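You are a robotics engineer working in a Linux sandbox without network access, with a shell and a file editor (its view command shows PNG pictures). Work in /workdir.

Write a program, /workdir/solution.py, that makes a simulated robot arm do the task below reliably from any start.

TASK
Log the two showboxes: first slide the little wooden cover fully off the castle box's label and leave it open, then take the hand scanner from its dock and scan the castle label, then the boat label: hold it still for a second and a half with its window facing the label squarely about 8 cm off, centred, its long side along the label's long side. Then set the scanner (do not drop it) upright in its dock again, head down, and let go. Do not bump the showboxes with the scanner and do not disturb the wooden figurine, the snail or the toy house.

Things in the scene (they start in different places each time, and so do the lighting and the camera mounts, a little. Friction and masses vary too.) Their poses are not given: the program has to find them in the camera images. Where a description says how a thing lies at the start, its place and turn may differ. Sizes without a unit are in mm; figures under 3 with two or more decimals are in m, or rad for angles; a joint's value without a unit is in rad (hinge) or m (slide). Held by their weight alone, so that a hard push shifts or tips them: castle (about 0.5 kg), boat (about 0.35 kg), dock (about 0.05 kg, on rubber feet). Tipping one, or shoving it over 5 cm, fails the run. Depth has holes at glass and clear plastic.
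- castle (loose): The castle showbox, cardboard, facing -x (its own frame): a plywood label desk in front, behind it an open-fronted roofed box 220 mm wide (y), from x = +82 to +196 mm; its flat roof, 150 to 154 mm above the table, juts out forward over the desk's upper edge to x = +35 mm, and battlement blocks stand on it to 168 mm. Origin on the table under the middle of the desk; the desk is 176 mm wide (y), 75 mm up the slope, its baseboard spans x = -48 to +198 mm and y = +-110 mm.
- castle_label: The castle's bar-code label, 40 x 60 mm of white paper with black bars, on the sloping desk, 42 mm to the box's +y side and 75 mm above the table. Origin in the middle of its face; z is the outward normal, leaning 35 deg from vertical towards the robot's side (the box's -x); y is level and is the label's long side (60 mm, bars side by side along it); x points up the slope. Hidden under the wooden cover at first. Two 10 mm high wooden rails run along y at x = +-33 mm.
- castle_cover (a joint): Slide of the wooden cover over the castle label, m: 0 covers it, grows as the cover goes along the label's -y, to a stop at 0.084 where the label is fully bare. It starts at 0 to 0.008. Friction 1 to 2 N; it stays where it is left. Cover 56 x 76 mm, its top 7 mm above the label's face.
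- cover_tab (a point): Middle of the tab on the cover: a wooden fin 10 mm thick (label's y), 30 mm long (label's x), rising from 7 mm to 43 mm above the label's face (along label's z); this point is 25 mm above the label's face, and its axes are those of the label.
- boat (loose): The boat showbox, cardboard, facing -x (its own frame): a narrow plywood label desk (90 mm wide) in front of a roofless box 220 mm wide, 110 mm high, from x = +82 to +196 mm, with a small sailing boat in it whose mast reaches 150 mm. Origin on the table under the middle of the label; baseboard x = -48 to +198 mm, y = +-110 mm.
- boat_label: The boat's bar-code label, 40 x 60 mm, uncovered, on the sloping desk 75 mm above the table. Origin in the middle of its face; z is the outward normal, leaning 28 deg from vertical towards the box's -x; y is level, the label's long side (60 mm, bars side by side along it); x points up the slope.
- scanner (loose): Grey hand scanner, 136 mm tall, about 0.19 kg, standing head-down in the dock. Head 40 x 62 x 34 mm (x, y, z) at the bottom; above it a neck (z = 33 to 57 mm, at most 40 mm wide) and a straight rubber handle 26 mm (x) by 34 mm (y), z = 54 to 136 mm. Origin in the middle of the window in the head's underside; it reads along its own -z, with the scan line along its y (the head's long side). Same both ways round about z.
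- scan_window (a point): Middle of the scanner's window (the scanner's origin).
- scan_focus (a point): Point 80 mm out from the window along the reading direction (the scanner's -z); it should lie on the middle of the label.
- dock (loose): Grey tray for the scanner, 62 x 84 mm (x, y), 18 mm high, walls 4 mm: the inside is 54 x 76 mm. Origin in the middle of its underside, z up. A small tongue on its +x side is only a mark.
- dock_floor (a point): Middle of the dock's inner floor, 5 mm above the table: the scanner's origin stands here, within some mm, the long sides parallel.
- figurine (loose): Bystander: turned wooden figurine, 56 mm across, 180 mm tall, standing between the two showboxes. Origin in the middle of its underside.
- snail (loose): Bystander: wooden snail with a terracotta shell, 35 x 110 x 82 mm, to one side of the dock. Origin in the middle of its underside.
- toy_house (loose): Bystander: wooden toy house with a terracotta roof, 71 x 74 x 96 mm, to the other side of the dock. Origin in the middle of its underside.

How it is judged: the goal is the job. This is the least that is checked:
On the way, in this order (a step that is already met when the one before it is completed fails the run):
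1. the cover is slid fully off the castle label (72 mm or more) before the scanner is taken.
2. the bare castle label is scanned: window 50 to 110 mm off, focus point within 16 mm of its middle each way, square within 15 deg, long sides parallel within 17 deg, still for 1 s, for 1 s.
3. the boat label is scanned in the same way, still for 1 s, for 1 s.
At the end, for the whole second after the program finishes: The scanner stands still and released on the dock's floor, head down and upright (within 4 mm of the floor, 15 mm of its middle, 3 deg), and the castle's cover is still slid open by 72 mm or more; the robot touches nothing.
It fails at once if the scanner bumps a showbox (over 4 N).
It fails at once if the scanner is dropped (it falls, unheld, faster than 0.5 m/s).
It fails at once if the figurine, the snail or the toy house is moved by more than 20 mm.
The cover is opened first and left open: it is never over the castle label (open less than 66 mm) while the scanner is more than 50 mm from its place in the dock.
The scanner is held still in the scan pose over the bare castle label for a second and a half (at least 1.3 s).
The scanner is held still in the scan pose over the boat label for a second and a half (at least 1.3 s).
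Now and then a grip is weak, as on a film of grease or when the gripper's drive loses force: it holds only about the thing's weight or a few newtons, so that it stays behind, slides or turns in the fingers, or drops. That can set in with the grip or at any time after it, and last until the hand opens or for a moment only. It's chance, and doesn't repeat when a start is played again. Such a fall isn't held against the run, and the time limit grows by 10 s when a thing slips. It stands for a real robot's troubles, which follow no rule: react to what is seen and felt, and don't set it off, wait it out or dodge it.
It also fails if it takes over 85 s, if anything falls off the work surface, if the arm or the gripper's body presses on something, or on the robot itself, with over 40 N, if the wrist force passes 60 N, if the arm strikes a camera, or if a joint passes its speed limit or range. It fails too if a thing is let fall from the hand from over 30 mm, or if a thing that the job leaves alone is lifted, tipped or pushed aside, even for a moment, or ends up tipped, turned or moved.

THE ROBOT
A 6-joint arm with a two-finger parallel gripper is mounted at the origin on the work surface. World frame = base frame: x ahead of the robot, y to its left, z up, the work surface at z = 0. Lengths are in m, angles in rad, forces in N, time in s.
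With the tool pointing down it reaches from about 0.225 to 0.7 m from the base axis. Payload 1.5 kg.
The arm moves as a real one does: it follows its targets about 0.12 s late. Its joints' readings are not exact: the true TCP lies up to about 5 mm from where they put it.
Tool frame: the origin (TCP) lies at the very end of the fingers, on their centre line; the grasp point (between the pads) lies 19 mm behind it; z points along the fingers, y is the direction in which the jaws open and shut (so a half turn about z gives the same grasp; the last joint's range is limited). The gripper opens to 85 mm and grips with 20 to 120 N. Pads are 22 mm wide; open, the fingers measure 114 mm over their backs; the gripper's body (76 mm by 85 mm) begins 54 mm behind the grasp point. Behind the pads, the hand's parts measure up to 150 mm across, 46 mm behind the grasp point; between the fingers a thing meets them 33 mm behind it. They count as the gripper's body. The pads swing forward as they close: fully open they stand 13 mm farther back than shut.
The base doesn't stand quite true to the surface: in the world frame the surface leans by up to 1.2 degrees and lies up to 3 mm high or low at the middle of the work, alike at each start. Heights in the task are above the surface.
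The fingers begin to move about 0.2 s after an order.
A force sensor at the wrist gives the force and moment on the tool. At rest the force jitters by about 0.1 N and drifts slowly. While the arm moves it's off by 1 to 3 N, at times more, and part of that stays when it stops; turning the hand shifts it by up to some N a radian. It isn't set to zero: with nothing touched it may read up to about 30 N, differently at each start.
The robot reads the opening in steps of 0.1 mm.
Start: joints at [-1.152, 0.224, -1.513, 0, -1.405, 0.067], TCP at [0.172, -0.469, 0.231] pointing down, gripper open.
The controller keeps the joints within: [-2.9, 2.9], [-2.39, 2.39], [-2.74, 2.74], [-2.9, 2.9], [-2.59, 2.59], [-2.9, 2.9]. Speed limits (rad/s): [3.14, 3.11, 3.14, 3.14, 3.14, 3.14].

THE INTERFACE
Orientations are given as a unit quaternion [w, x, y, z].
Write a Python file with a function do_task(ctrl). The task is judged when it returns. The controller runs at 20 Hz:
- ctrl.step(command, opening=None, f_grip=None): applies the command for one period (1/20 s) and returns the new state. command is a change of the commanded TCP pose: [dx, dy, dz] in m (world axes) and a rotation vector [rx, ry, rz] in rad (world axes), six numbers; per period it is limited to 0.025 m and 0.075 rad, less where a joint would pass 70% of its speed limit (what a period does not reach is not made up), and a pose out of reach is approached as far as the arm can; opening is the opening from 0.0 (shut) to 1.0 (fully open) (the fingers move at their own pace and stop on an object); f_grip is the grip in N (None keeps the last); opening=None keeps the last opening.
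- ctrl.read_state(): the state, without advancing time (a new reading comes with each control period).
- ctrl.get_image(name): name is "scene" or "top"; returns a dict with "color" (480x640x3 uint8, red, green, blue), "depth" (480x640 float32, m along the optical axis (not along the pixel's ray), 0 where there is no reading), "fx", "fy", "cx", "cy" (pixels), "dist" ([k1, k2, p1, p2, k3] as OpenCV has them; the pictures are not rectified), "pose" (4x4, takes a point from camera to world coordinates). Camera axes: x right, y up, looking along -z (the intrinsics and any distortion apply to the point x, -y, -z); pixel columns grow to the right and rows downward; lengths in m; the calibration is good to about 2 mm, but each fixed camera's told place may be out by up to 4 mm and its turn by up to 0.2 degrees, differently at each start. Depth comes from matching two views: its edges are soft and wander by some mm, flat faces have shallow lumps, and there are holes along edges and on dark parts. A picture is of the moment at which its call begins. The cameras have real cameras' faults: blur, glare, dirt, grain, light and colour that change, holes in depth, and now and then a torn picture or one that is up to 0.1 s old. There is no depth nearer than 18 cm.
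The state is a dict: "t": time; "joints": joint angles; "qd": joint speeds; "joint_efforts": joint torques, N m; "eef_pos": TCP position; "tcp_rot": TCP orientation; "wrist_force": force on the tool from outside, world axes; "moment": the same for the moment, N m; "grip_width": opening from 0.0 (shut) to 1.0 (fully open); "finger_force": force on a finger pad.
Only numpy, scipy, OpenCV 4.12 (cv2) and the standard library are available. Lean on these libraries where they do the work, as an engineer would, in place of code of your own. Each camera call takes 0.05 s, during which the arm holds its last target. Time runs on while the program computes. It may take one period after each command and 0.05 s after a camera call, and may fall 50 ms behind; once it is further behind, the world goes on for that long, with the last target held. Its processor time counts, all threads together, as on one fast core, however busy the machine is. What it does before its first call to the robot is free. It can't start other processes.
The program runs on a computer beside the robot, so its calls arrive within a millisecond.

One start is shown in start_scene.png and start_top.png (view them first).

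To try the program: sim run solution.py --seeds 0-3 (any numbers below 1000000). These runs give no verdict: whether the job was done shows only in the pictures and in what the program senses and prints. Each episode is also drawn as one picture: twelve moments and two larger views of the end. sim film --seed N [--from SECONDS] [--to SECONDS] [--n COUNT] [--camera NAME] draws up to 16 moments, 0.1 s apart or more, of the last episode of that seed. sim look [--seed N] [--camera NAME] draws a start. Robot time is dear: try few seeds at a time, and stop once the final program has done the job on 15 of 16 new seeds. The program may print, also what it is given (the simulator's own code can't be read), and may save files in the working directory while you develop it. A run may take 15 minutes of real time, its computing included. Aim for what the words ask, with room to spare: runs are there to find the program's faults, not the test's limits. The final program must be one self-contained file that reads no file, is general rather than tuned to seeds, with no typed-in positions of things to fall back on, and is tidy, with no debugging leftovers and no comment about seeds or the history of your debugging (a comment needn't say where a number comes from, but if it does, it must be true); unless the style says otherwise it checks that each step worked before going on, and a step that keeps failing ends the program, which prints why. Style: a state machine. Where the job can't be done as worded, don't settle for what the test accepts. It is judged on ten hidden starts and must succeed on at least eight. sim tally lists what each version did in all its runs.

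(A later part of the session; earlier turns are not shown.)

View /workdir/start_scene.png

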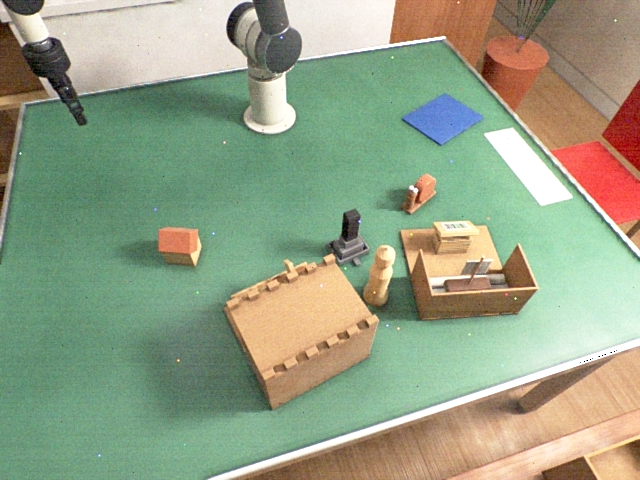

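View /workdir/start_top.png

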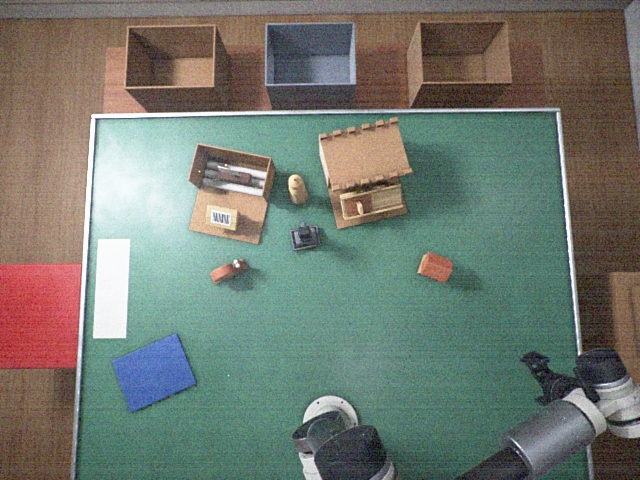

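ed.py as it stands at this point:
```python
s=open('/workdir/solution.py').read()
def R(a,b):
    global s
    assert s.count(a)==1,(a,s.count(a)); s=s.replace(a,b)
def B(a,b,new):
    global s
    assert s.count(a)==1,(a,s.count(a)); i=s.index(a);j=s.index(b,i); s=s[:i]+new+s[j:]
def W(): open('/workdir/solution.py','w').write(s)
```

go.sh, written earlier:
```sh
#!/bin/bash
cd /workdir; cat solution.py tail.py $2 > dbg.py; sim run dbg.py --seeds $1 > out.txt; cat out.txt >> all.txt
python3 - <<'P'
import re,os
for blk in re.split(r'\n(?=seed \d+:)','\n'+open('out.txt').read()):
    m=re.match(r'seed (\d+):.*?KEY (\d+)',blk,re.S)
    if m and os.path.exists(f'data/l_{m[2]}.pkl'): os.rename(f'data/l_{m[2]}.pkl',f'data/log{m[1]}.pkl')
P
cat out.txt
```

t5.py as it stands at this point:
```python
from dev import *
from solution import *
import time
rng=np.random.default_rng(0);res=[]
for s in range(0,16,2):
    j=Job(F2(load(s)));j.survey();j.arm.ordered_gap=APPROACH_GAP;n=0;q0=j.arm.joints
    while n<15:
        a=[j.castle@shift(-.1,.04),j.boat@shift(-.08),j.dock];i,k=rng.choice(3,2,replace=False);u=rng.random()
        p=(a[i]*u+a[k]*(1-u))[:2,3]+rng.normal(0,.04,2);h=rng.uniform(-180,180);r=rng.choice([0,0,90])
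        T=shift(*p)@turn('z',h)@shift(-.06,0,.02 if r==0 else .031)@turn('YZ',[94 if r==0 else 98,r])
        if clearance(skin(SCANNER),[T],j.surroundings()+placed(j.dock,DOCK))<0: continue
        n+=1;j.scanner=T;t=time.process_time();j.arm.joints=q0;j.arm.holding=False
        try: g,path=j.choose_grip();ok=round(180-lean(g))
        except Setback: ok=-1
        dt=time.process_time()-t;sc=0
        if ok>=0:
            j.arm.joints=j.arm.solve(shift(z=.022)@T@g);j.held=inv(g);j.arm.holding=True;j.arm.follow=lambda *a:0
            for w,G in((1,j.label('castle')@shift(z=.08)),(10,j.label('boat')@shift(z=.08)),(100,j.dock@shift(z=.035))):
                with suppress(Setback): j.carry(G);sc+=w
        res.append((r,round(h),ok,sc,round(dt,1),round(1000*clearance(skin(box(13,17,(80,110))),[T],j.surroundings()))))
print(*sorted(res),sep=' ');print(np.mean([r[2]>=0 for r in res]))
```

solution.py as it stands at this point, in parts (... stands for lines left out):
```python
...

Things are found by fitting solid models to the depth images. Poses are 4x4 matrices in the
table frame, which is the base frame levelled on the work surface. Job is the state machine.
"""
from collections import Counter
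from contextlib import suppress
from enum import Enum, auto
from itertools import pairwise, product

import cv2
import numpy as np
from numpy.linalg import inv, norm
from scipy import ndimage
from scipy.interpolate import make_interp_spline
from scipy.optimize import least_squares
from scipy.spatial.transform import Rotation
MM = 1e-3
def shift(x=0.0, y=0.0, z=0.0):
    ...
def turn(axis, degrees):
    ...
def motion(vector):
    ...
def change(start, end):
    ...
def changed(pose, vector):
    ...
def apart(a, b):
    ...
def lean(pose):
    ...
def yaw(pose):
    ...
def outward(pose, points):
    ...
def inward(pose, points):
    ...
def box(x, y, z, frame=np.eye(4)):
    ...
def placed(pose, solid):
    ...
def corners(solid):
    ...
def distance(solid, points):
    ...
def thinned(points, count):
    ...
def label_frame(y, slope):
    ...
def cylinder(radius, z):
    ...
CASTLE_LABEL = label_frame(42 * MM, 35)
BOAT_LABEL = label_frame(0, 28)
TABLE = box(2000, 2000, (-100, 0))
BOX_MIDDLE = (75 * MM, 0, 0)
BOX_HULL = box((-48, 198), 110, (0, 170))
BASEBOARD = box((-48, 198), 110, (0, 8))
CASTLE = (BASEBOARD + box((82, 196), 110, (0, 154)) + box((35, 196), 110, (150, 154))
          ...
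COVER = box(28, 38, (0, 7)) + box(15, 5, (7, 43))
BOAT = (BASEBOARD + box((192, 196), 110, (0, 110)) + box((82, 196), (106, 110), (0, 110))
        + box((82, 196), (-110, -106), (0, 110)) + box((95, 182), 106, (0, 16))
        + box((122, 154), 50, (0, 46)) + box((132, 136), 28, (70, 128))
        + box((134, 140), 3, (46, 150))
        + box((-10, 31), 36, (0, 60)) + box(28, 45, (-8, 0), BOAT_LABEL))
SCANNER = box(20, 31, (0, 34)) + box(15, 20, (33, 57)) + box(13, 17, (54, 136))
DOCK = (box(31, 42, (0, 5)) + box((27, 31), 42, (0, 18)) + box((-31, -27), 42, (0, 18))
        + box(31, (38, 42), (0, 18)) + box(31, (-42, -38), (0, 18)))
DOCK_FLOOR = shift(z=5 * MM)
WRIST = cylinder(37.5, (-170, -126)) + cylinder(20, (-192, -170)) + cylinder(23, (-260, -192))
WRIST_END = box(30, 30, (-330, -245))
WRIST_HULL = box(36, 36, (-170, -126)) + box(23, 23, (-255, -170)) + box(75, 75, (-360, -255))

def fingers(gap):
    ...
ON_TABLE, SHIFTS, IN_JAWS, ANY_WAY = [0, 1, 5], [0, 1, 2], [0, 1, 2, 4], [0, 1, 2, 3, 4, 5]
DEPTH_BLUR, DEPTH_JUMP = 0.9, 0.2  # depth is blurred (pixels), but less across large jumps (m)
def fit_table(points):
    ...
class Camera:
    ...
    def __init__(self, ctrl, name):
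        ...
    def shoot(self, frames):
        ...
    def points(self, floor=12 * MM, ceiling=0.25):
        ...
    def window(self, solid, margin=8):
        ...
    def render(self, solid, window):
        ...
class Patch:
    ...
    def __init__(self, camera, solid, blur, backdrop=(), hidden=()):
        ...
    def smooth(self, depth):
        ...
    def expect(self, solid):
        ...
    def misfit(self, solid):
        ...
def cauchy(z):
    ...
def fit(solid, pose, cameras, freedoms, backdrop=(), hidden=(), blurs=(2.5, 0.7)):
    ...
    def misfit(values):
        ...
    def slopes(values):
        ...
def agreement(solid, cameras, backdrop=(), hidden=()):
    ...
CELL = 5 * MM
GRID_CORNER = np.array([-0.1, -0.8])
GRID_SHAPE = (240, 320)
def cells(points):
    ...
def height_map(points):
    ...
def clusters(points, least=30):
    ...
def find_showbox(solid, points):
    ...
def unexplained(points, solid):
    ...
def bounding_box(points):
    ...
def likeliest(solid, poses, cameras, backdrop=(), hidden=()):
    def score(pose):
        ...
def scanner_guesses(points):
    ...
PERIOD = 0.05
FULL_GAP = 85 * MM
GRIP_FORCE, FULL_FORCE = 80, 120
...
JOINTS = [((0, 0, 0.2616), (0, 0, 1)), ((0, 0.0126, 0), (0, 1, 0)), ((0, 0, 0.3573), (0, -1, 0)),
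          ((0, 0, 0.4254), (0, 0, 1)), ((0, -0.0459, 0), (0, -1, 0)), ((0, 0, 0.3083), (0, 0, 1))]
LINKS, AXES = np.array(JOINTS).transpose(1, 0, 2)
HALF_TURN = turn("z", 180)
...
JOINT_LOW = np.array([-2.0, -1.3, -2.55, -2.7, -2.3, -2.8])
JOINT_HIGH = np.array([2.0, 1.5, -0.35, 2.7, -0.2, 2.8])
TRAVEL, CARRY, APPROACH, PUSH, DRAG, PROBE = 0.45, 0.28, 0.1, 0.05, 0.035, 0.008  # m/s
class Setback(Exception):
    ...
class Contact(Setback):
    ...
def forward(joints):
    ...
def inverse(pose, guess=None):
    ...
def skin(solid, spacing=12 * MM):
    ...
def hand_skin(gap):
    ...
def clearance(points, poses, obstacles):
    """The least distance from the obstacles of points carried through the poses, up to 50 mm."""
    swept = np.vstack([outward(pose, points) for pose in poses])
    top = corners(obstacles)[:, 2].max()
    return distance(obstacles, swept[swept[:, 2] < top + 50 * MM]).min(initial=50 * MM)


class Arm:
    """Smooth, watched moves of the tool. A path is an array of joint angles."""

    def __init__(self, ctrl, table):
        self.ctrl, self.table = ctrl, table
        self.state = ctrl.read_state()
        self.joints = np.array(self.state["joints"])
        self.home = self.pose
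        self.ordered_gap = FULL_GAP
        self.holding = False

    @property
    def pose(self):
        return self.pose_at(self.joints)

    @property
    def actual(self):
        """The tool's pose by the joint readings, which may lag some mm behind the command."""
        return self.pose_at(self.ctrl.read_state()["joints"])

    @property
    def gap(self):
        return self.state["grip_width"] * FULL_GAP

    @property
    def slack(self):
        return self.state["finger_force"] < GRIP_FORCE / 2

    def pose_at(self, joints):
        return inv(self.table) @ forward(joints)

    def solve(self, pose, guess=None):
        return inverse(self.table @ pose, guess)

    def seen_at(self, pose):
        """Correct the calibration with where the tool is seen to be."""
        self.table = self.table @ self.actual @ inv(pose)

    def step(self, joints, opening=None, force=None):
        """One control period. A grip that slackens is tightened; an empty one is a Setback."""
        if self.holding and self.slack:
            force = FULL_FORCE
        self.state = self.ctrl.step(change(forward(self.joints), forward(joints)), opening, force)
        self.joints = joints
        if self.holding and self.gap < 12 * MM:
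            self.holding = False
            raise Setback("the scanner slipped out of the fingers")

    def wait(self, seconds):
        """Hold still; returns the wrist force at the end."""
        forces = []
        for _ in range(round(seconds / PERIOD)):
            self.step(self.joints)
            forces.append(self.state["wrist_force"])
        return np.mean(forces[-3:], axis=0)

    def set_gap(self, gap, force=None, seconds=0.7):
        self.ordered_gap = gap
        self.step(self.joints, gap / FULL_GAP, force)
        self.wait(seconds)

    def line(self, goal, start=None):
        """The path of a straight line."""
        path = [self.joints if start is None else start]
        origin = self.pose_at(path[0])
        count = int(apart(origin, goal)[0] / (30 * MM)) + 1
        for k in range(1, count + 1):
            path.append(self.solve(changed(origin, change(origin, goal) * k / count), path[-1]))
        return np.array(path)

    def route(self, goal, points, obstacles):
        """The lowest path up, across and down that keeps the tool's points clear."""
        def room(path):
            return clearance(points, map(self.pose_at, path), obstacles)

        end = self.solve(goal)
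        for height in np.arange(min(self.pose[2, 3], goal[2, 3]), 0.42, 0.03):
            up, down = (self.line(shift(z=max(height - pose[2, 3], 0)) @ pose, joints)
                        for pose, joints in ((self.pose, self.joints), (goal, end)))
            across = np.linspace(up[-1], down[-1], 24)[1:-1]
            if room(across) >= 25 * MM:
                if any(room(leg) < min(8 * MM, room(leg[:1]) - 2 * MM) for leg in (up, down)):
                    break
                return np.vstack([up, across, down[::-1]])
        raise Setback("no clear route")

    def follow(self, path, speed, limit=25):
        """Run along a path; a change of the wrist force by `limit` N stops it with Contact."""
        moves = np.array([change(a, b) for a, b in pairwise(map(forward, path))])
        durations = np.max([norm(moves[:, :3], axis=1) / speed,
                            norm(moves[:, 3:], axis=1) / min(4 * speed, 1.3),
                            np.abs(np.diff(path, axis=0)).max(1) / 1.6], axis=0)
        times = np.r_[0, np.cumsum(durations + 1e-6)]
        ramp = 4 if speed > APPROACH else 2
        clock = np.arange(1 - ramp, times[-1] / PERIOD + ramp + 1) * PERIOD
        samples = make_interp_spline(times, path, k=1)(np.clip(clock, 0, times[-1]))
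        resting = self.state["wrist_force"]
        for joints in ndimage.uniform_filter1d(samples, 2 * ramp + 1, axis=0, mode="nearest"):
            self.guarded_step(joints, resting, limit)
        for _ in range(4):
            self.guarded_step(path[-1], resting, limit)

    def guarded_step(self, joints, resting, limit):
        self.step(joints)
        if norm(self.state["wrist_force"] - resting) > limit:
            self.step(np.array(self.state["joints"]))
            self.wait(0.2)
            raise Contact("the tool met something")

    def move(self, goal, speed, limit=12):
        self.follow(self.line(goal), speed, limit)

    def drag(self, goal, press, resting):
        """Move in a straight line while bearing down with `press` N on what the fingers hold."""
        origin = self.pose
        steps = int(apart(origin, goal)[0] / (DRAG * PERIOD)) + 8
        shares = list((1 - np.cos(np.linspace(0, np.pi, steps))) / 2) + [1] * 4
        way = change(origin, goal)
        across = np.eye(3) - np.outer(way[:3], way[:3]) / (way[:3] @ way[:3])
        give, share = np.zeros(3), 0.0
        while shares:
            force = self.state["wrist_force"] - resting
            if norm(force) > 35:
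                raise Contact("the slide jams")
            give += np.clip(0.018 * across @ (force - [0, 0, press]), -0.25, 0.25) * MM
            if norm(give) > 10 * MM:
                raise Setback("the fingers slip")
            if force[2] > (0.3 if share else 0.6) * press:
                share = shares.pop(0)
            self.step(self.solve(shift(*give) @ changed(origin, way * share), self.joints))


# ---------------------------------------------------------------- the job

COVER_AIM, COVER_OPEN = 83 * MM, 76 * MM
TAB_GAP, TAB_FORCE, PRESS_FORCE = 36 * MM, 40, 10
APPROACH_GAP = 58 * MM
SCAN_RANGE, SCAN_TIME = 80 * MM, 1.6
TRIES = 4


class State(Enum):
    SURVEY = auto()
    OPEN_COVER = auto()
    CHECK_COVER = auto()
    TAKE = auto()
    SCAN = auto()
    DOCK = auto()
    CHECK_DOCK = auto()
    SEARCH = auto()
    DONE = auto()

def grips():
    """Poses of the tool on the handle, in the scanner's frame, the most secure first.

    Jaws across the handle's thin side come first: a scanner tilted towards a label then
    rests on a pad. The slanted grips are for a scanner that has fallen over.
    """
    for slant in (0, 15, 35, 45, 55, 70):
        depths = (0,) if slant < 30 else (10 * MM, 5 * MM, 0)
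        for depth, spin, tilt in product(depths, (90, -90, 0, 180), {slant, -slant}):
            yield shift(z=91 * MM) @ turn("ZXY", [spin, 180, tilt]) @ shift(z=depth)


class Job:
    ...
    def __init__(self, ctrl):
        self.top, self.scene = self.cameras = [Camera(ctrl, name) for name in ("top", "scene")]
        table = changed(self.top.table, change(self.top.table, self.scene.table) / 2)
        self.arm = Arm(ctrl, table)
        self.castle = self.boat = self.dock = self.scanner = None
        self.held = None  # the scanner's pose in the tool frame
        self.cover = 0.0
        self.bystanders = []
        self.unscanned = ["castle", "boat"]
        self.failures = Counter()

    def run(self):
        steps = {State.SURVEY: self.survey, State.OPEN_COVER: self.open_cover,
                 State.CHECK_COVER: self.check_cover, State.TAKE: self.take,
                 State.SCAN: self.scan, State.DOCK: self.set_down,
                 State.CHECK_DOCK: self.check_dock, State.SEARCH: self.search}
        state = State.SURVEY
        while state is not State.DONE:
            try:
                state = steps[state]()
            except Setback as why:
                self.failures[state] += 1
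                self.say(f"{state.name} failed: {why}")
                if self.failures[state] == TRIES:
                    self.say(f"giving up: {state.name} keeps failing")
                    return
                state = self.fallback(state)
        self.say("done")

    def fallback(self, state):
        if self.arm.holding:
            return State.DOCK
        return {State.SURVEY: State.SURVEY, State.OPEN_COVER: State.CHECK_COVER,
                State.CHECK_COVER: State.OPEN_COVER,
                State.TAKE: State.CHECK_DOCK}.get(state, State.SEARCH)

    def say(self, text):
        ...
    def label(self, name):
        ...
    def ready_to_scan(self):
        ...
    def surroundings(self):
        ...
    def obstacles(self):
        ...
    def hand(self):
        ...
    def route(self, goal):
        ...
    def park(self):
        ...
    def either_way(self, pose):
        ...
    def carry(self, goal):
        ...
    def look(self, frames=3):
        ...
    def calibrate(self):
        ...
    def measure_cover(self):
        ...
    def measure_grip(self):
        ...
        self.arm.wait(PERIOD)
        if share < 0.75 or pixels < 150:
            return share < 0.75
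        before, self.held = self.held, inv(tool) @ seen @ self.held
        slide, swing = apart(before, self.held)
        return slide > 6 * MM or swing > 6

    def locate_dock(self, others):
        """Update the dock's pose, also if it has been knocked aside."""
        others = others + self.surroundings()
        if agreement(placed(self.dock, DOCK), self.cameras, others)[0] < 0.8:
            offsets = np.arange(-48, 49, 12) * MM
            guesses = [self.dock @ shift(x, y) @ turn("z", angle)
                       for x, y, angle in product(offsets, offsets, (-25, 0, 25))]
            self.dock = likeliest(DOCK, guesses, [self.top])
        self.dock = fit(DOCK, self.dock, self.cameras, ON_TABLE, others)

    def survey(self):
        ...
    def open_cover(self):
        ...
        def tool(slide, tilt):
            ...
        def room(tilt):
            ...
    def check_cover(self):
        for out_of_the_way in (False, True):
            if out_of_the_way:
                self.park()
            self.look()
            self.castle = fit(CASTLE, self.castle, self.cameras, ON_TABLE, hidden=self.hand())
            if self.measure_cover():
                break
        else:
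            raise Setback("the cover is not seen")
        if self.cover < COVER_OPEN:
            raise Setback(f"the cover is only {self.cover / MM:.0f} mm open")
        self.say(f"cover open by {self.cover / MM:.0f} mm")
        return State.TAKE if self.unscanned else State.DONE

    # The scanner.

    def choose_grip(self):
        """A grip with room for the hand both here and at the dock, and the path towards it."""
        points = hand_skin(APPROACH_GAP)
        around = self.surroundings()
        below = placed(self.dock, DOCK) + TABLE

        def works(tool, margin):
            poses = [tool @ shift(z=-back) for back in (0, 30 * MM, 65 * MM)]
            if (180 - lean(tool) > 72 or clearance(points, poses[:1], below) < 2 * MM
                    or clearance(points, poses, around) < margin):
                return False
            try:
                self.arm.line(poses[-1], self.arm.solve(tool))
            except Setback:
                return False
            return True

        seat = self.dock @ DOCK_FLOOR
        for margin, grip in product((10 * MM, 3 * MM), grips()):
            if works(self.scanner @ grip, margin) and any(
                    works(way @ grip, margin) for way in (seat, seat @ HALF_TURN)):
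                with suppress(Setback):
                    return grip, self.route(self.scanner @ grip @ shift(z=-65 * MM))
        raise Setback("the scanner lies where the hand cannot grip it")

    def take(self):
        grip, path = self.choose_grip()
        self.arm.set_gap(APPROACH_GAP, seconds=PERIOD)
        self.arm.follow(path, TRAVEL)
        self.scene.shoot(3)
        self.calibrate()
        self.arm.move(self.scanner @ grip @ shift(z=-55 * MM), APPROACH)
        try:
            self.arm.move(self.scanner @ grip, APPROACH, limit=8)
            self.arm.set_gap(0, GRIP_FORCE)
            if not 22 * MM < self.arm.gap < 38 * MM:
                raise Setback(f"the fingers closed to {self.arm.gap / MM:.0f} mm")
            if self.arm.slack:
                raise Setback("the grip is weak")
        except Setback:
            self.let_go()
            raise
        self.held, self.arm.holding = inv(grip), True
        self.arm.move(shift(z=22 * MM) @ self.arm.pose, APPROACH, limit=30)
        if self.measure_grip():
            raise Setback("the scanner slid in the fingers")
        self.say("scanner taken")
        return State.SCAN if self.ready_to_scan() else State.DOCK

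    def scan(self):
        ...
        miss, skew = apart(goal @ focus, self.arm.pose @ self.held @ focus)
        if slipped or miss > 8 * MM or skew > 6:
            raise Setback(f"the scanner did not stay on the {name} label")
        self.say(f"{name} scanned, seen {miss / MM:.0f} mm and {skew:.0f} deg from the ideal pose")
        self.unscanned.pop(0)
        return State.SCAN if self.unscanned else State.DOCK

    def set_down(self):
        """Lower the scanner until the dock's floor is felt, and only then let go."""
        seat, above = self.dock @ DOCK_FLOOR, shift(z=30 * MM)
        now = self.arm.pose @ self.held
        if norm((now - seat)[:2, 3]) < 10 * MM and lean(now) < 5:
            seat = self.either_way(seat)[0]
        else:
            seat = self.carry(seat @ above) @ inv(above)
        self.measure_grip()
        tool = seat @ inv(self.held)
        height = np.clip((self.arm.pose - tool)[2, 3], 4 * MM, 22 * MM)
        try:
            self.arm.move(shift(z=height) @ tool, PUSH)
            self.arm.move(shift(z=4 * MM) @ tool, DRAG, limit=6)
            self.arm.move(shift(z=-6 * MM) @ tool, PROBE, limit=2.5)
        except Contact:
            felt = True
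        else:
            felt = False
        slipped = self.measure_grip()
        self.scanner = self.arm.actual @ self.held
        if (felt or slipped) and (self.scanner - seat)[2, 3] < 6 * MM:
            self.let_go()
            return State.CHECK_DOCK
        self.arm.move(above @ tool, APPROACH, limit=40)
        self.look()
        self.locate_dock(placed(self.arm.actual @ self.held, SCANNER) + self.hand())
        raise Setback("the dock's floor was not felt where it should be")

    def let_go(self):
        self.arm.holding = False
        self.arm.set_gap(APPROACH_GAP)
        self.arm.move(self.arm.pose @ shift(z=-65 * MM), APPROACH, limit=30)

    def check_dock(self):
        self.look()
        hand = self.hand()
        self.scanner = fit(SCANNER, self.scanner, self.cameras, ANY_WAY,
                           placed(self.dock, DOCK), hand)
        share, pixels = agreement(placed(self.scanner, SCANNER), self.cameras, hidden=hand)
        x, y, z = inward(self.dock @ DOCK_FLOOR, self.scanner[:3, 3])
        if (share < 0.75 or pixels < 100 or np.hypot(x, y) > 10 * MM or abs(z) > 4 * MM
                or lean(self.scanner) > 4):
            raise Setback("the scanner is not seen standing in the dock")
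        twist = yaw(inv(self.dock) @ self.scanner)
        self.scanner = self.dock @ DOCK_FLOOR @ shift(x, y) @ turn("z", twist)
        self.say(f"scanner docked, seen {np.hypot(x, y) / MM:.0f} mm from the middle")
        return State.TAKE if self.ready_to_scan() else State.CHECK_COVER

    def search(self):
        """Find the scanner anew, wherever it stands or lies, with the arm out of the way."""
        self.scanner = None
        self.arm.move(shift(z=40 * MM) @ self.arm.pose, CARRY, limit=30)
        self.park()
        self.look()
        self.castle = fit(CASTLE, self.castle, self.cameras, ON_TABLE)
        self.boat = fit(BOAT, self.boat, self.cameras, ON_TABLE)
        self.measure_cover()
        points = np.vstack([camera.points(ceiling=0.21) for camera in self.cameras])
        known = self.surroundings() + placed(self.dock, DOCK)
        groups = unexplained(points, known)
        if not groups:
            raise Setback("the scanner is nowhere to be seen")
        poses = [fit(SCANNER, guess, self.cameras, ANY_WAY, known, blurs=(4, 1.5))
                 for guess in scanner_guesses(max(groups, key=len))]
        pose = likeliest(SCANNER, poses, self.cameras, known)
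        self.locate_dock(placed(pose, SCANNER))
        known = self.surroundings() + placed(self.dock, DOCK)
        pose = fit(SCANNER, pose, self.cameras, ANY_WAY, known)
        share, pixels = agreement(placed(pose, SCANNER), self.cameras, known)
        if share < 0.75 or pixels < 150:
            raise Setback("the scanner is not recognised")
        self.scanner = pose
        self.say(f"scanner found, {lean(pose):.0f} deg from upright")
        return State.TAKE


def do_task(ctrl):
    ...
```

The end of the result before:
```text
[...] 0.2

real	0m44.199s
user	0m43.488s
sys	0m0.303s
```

```bash
cd /workdir; python3 - <<'E'
from ed import *
R('APPROACH_GAP = 58 * MM','APPROACH_GAP = 54 * MM\nSTAND_OFF = shift(z=-65 * MM)')
R('    SEARCH = auto()\n','    SEARCH = auto()\n    REGRIP = auto()\n')
R('State.SEARCH: self.search}','State.SEARCH: self.search,\n                 State.REGRIP: self.regrip}')
R('State.DOCK: self.set_down,','State.DOCK: self.return_to_dock,')
B('    for slant in (0, 15, 35','class Job','''    for slant in (0, 15, 45, 35, 55, 90, 70, 110, 130):
        depths = (0,) if slant < 30 else (11, 6, 1)
        places = (91,) if slant < 60 else (91, 72, 118)
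        for place, depth, spin, tilt in product(places, depths, (90, -90, 0, 180), {slant, -slant}):
            yield shift(z=place * MM) @ turn("ZXY", [spin, 180, tilt]) @ shift(z=depth * MM)


def resting_places(obstacles):
    """Poses of the scanner, lying or standing, on the most open spots of the table."""
    spots = np.array([outward(turn("z", bearing), (radius, 0, 0))
                      for bearing in range(-45, 46, 15) for radius in (0.35, 0.45)])
    for spot in spots[np.argsort(-distance(obstacles, spots))[:3]]:
        for rest, heading in product(SCANNER_RESTS, range(0, 360, 45)):
            yield shift(*spot) @ turn("z", heading) @ rest


''')
R('DOCK = (box(31','''SCANNER_RESTS = (shift(-70 * MM, 0, 22 * MM) @ turn("y", 94),
                 shift(-70 * MM, 0, 35 * MM) @ turn("YZ", [98, 90]), np.eye(4))
DOCK = (box(31''')
R('''        self.cover = 0.0
''','''        self.stopover = None  # where to rest a scanner whose grip will not do for the dock
        self.cover = 0.0
''')
R('''            return State.DOCK
        return {''','''            return State.DOCK if self.stopover is None else State.REGRIP
        return {''')
B('    def choose_grip(self):','        self.arm.set_gap(APPROACH_GAP, seconds','''    def choose_grip(self):
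        """A grip that suits both the scanner's place and the dock, or else a stopover.

        Returns the grip, the path towards it and the stopover (None if there is no need).
        """
        points, around = hand_skin(APPROACH_GAP), self.surroundings()
        dock, seat = placed(self.dock, DOCK), self.dock @ DOCK_FLOOR

        def works(tool, margin=10 * MM):
            poses = [tool, tool @ shift(z=-30 * MM), tool @ STAND_OFF]
            if (180 - lean(tool) > 62 or clearance(points, [tool], dock + TABLE) < 3 * MM
                    or clearance(points, poses, around) < margin):
                return False
            try:
                self.arm.solve(poses[-1], self.arm.solve(tool))
            except Setback:
                return False
            return True

        def docks(grip, margin=3 * MM):
            return any(works(way @ grip, margin) for way in (seat, seat @ HALF_TURN))

        def options():
            for margin, grip in product((10 * MM, 3 * MM), grips()):
                if works(self.scanner @ grip, margin) and docks(grip, margin):
                    yield grip, None
            next_grips = list(filter(docks, grips()))
            places = [place for place in resting_places(around + dock)
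                      if any(works(place @ grip) for grip in next_grips)]
            places.sort(key=lambda place: apart(place, self.scanner)[1])
            for margin, grip in product((10 * MM, 3 * MM), grips()):
                if works(self.scanner @ grip, margin):
                    yield from islice(((grip, p) for p in places if works(p @ grip)), 1)

        for grip, stopover in options():
            with suppress(Setback):
                return grip, self.route(self.scanner @ grip @ STAND_OFF), stopover
        raise Setback("the scanner lies where the hand cannot grip it")

    def take(self):
''')
R('''        self.arm.follow(path, TRAVEL)
        self.scene''','''        grip, path, self.stopover = self.choose_grip()
        self.arm.follow(path, TRAVEL)
        self.scene''')
R('import pairwise, product','import islice, pairwise, product')
R('''        self.say("scanner taken")
''','''        self.say("scanner taken")
        if self.stopover is not None:
            return State.REGRIP
''')
B('    def set_down(self):','            seat = self.either_way','''    def return_to_dock(self):
        try:
            self.set_down(self.dock @ DOCK_FLOOR)
        except Setback:
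            self.look()
            self.locate_dock(placed(self.arm.actual @ self.held, SCANNER) + self.hand())
            raise
        return State.CHECK_DOCK

    def regrip(self):
        self.set_down(self.stopover)
        self.look()
        self.locate_scanner(self.scanner)
        return State.TAKE

    def set_down(self, seat):
        """Lower the scanner until its support is felt, and only then let go."""
        above, now = shift(z=30 * MM), self.arm.pose @ self.held
        if norm((now - seat)[:2, 3]) < 10 * MM and apart(now, self.either_way(seat)[0])[1] < 12:
''')
R('seat = self.carry(seat @ above) @ inv(above)','seat = inv(above) @ self.carry(above @ seat)')
B('            return State.CHECK_DOCK\n        self.arm.move(above','    def let_go','''        else:
            self.arm.move(above @ tool, APPROACH, limit=40)
            raise Setback("no support was felt where it should be")

''')
R('self.arm.pose @ shift(z=-65 * MM), APPROACH','self.arm.pose @ STAND_OFF, APPROACH')
B('        hand = self.hand()\n','            raise Setback("the scanner is not seen standing','''        self.locate_scanner(self.scanner)
        x, y, z = inward(self.dock @ DOCK_FLOOR, self.scanner[:3, 3])
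        if np.hypot(x, y) > 11 * MM or abs(z) > 4 * MM or lean(self.scanner) > 4:
''')
R('''    def locate_dock(''','''    def locate_scanner(self, guess):
        scenery = self.surroundings() + placed(self.dock, DOCK), self.hand()
        seen = fit(SCANNER, guess, self.cameras, ANY_WAY, *scenery)
        share, pixels = agreement(placed(seen, SCANNER), self.cameras, *scenery)
        if share < 0.75 or pixels < 150:
            raise Setback("the scanner is not recognised")
        self.scanner = seen

    def locate_dock(''')
B('''        known = self.surroundings() + placed(self.dock, DOCK)
        pose = fit(SCANNER, pose''','        return State.TAKE','''        self.locate_scanner(pose)
        self.say(f"scanner found, {lean(self.scanner):.0f} deg from upright")
''')
R('''                    self.say(f"giving up: {state.name} keeps failing")
''','''                    self.say(f"giving up: {state.name} keeps failing")
                    if self.arm.holding and state is not State.DOCK:
                        with suppress(Setback):
                            self.return_to_dock()
''')
B('    top = corners(obstacles)','\n\nclass Arm','''    low, high = swept.min(0) - 50 * MM, swept.max(0) + 50 * MM
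    nearest = 50 * MM
    for frame, half in obstacles:
        middle, extent = frame[:3, 3], np.abs(frame[:3, :3]) @ half
        if (middle + extent > low).all() and (middle - extent < high).all():
            level = swept[swept[:, 2] < middle[2] + extent[2] + nearest]
            nearest = distance([(frame, half)], level).min(initial=nearest)
    return nearest
''')
W()
t=open('t5.py').read()
t=t.replace("g,path=j.choose_grip()","g,path,st=j.choose_grip()").replace("(100,j.dock@shift(z=.035))):","(100,j.dock@shift(z=.035))) if st is None else ((1000,shift(z=.03)@st),):")
t=t.replace("print(*sorted(res),sep=' ');","from collections import Counter;print(Counter((r[2]>=0,r[3]) for r in res),max(r[4] for r in res),sorted(r[5] for r in res if r[2]<0));")
open('t5.py','w').write(t)
E
export OMP_NUM_THREADS=1 OPENBLAS_NUM_THREADS=1; time python3 t5.py
cat > drop.py <<'E'

# test harness: open the fingers once in mid-carry, to exercise the recovery
_st=Arm.step;_n=[0,None]
def _step(s,joints,opening=None,force=None):
    if _n[1] is None: _n[1]=25+int(abs(s.table[2,3])*1e7)%210
    if s.holding or _n[0]>=_n[1]: _n[0]+=1
    if _n[0]==_n[1]: opening=.55;print('      . DROP',round(s.state['t'],1),s.state['eef_pos'].round(3))
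    if _n[0]==_n[1]+6: opening=0
    return _st(s,joints,opening,force)
Arm.step=_step
E
./go.sh 5-8 drop.py | grep -v calibrate
```

```text
Counter({(True, 1000): 86, (False, 0): 17, (True, 111): 14, (True, 0): 2, (True, 101): 1}) 2.4 [3, 5, 6, 9, 10, 16, 24, 25, 25, 26, 30, 33, 40, 50, 50, 50, 50]
0.8583333333333333
seed 5: ran (53.49 s, 5.29 s of it while the program computed)
  peaks (forces smoothed over 0.04 s; joint_speed as a share of its limit): {'wrist_N': 16.72, 'joint_speed': 0.41}
  printed:
          . 1.6 measure_cover 0.8 [ 533.7 -169.9    0.    -6.1    0. ] (1.0, 381)
          . 1.8 survey [549.8  41.2   5.   -3.2   0. ] [547.3  39.8   0.   -6.1   0. ] 3 (0.99, 891)
          . 11.8 measure_cover 82.1 [ 536.1 -171.     0.    -6.     0. ] (1.0, 363)
     11.2 s  cover open by 82 mm
     17.7 s  TAKE failed: the grip is weak
     17.7 s  scanner docked, seen 2 mm from the middle
          . 18.0 check_dock [546.6  42.1   5.   -9.2   0. ] [547.3  39.8   0.   -6.1   0. ] (0.97, 286)
          . 22.4 measure_grip [ -3.6   3.3 -11.7] [-0.   3.4 -0. ] 33.3 (1.0, 215)
     22.4 s  TAKE failed: the scanner slid in the fingers
          . 22.7 measure_grip [-0.6  0.6 -0.1] [-0.   0.4  0. ] 33.3 (0.99, 214)
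          . 25.5 measure_grip [ 4.9 -5.1  2.1] [ 0.  -2.3 -0. ] 33.3 (0.98, 173)
     27.4 s  scanner docked, seen 3 mm from the middle
          . 27.7 check_dock [549.1  36.8   5.  -13.3   0. ] [547.3  39.8   0.   -6.1   0. ] (0.99, 329)
          . 32.1 measure_grip [-10.9  -0.5 -23.9] [-0.   1.2  0. ] 32.6 (1.0, 163)
     32.1 s  TAKE failed: the scanner slid in the fingers
          . 32.4 measure_grip [-6.9  1.  -4.1] [-0.   3.9  0. ] 32.6 (1.0, 178)
          . 36.1 measure_grip [12.9  1.1  3.2] [-0.  -6.8  0. ] 32.6 (1.0, 158)
          . 38.4 check_dock [560.3  39.3   3.1  -6.1   6.9] [547.3  39.8   0.   -6.1   0. ] (0.8, 135)
     38.0 s  CHECK_DOCK failed: the scanner is not recognised
          . 41.9 measure_cover 82.2 [ 536.2 -170.7    0.    -6.1    0. ] (1.0, 380)
     41.2 s  scanner found, 102 deg from upright
          . 42.3 search [526.6  41.1  39.2 -12.3 101.6] [547.7  38.8   0.   -6.6   0. ] (1.0, 1274)
          . DROP 50.9 [0.441 0.054 0.009]
          . 51.8 measure_grip [21.9 -0.9  6.9] [0.  0.6 0. ] 26.7 (1.0, 734)
     51.8 s  TAKE failed: the scanner slid in the fingers
     51.8 s  giving up: TAKE keeps failing
    KEY 36616870
seed 6: ran (58.45 s, 4.15 s of it while the program computed)
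  peaks (forces smoothed over 0.04 s; joint_speed as a share of its limit): {'wrist_N': 22.12, 'joint_speed': 0.49}
  printed:
          . 1.6 measure_cover 3.0 [541.6 290.    0.   -3.6   0. ] (1.0, 415)
          . 1.9 survey [ 505.8 -131.7    5.   -35.5    0. ] [ 502.1 -131.5    0.   -33.3    0. ] 3 (1.0, 1260)
          . 13.2 measure_cover 83.5 [542.7 290.3   0.   -3.8   0. ] (1.0, 398)
     12.6 s  cover open by 84 mm
          . 19.3 measure_grip [-0.9  2.5 -0.7] [ 2.5 -0.  -0. ] 24.8 (1.0, 609)
     19.3 s  scanner taken
          . 23.3 measure_grip [ 1.3 -2.5 -0.9] [-2.7  0.  -0. ] 24.8 (0.99, 1402)
          . 25.9 measure_grip [-1.  -0.8 -0.4] [-0.7 -0.  -0. ] 24.8 (0.99, 1364)
     25.9 s  castle scanned, seen 2 mm and 1 deg from the ideal pose
          . DROP 26.3 [0.446 0.342 0.238]
     27.1 s  SCAN failed: the scanner slipped out of the fingers
          . 31.1 measure_cover 84.0 [542.8 290.5   0.   -3.8   0. ] (1.0, 405)
     30.6 s  scanner found, 99 deg from upright
          . 31.7 search [ 479.6  386.9   34.9 -145.5   98.7] [ 502.5 -131.1    0.   -32.8    0. ] (1.0, 953)
          . 39.1 measure_grip [ 0.5 -1.  -0. ] [-0.5  0.  -0. ] 24.8 (1.0, 889)
     39.1 s  scanner taken
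          . 43.9 measure_grip [-1.2  0.6  2.5] [-0.4 -0.  -0. ] 24.8 (0.99, 1396)
          . 46.3 measure_grip [-0.6 -0.5 -0.4] [ 0.1 -0.  -0. ] 24.8 (1.0, 1382)
     46.3 s  boat scanned, seen 1 mm and 0 deg from the ideal pose
          . 51.6 measure_grip [ 3.5  0.4 -0. ] [-0.9 -0.   0. ] 24.8 (0.99, 936)
          . 54.4 measure_grip [ 0.3 -2.4  0.7] [-1.3  0.   0. ] 24.8 (1.0, 859)
     56.2 s  scanner docked, seen 2 mm from the middle
          . 56.6 check_dock [ 502.2 -129.     5.   149.6    0. ] [ 502.5 -131.1    0.   -32.8    0. ] (1.0, 1214)
          . 57.1 measure_cover 83.4 [542.7 290.5   0.   -3.8   0. ] (1.0, 407)
     56.2 s  cover open by 83 mm
     56.2 s  done
    KEY 39391540
seed 7: ran (67.75 s, 6.3 s of it while the program computed)
  peaks (forces smoothed over 0.04 s; joint_speed as a share of its limit): {'wrist_N': 31.13, 'joint_speed': 0.4}
  printed:
          . 1.6 measure_cover 4.1 [ 664.7 -133.     0.    -7.8    0. ] (1.0, 418)
          . 1.9 survey [ 528.7 -132.8    5.   -12.3    0. ] [ 529.3 -133.2    0.   -16.5    0. ] 3 (1.0, 1313)
          . 12.2 measure_cover 83.3 [ 665.  -133.9    0.    -7.8    0. ] (1.0, 327)
     11.6 s  cover open by 83 mm
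          . 17.9 measure_grip [-1.3 -0.8 -1.9] [ 0.7 -0.  -0. ] 24.9 (1.0, 577)
     17.9 s  scanner taken
          . 19.8 measure_grip [ 0.5 -1.6  1. ] [-0.9  0.  -0. ] 24.9 (1.0, 1199)
          . 22.2 measure_grip [-0.3  0.6 -0.4] [0.2 0.  0. ] 24.9 (1.0, 1196)
     22.2 s  castle scanned, seen 1 mm and 0 deg from the ideal pose
          . 25.0 measure_grip [ 0.  -0.7 -0.2] [-0.4 -0.   0. ] 24.9 (1.0, 1273)
          . 27.4 measure_grip [-0.5  0.6 -0.3] [ 0.3  0.  -0. ] 24.9 (1.0, 1275)
     27.4 s  boat scanned, seen 1 mm and 0 deg from the ideal pose
          . DROP 27.9 [0.58  0.227 0.252]
     28.6 s  DOCK failed: the scanner slipped out of the fingers
          . 33.0 measure_cover 83.3 [ 664.9 -134.     0.    -7.8    0. ] (1.0, 421)
     32.4 s  scanner found, 98 deg from upright
          . 33.5 search [ 556.8  262.1   34.4 -123.8   98.1] [ 529.1 -133.1    0.   -16.3    0. ] (1.0, 1031)
          . 42.0 measure_grip [ 0.9  1.4 -0.2] [-0.8 -0.   0. ] 24.7 (1.0, 644)
     42.0 s  scanner taken
          . 44.6 measure_grip [-0.  -0.4 -1.1] [ 1.9 -0.   0. ] 24.7 (1.0, 715)
          . 47.5 measure_grip [ 0.8 -0.2 -0.4] [-1.1 -0.   0. ] 24.7 (1.0, 630)
          . 56.6 measure_grip [ 1.  -0.7 -1.3] [0.1 0.  0. ] 24.8 (1.0, 976)
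     56.6 s  scanner taken
          . 60.8 measure_grip [-0.1  0.8  1.6] [-0.4  0.   0. ] 24.8 (0.99, 953)
          . 63.7 measure_grip [-0.2 -0.3  0.4] [-0.2  0.  -0. ] 24.8 (1.0, 865)
     65.5 s  scanner docked, seen 0 mm from the middle
          . 65.9 check_dock [ 529.5 -132.8    5.   166.1    0. ] [ 529.1 -133.1    0.   -16.3    0. ] (1.0, 1305)
          . 66.4 measure_cover 83.4 [ 665.1 -133.8    0.    -7.9    0. ] (1.0, 422)
     65.5 s  cover open by 83 mm
     65.5 s  done
    KEY 35510993
seed 8: ran (74.11 s, 6.51 s of it while the program computed)
  peaks (forces smoothed over 0.04 s; joint_speed as a share of its limit): {'wrist_N': 24.81, 'joint_speed': 0.5}
  printed:
          . 1.7 measure_cover 2.7 [625.4 283.4   0.    8.5   0. ] (1.0, 456)
          . 2.0 survey [ 569.2 -159.6    5.   -22.3    0. ] [ 570.7 -161.6    0.   -21.6    0. ] 3 (1.0, 1359)
          . 13.5 measure_cover 82.6 [627.8 284.7   0.    8.3   0. ] (1.0, 428)
     12.9 s  cover open by 83 mm
          . 19.4 measure_grip [-0.4  0.5 -0.5] [-0.2  0.   0. ] 24.8 (1.0, 646)
     19.4 s  scanner taken
          . 23.4 measure_grip [-0.9 -0.8 -1.5] [ 0.1 -0.  -0. ] 24.8 (1.0, 1402)
          . 25.8 measure_grip [-0.3 -0.7 -0.5] [-0.4  0.  -0. ] 24.8 (1.0, 1365)
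     25.8 s  castle scanned, seen 2 mm and 0 deg from the ideal pose
          . 28.9 measure_grip [1.  1.9 3.4] [0.5 0.  0. ] 24.8 (1.0, 1165)
          . DROP 29.8 [ 0.615 -0.098  0.229]
     30.5 s  SCAN failed: the scanner slipped out of the fingers
          . 34.6 measure_cover 82.7 [627.8 284.7   0.    8.3   0. ] (1.0, 491)
     34.0 s  scanner found, 94 deg from upright
          . 35.4 search [607.3 -94.4  21.8 -25.   94. ] [ 560.8 -177.3    0.   -22.6    0. ] (1.0, 1600)
          . 42.6 measure_grip [-0.5 -0.5 -0.7] [-0.   2.1  0. ] 32.3 (1.0, 826)
     42.6 s  scanner taken
          . 45.5 measure_grip [ 0.9 -1.2  0.2] [-0.  -1.8 -0. ] 32.3 (1.0, 920)
          . 48.4 measure_grip [ 1.1  0.5 -0.2] [-0.  -1.1 -0. ] 32.3 (1.0, 890)
          . 57.5 measure_grip [-0.7  0.3  0.4] [ 0.  -0.3  0. ] 32.4 (1.0, 1284)
     57.5 s  scanner taken
          . 61.8 measure_grip [-1.7 -0.8 -1.1] [ 0.   1.2 -0. ] 32.4 (1.0, 1853)
          . 64.3 measure_grip [-0.4 -0.3 -0. ] [ 0.   0.2 -0. ] 32.4 (1.0, 1884)
     64.3 s  boat scanned, seen 1 mm and 0 deg from the ideal pose
          . 67.0 measure_grip [-0.2  0.9 -0.5] [-0.   0.5 -0. ] 32.4 (1.0, 1074)
          . 70.0 measure_grip [1.1 1.  0.1] [ 0.  -0.8  0. ] 32.4 (1.0, 993)
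     71.8 s  scanner docked, seen 0 mm from the middle
          . 72.2 check_dock [ 560.6 -177.6    5.   -23.6    0. ] [ 560.8 -177.3    0.   -22.6    0. ] (1.0, 1271)
          . 72.7 measure_cover 82.9 [627.7 284.9   0.    8.2   0. ] (1.0, 490)
     71.8 s  cover open by 83 mm
     71.8 s  done
    KEY 38571362
seed 5 drawn, picture: /workdir/pics/film_28_5.png
seed 6 drawn, picture: /workdir/pics/film_28_6.png
seed 7 drawn, picture: /workdir/pics/film_28_7.png
seed 8 drawn, picture: /workdir/pics/film_28_8.png
4 run

real	3m45.519s
user	3m44.579s
sys	0m0.349s
```

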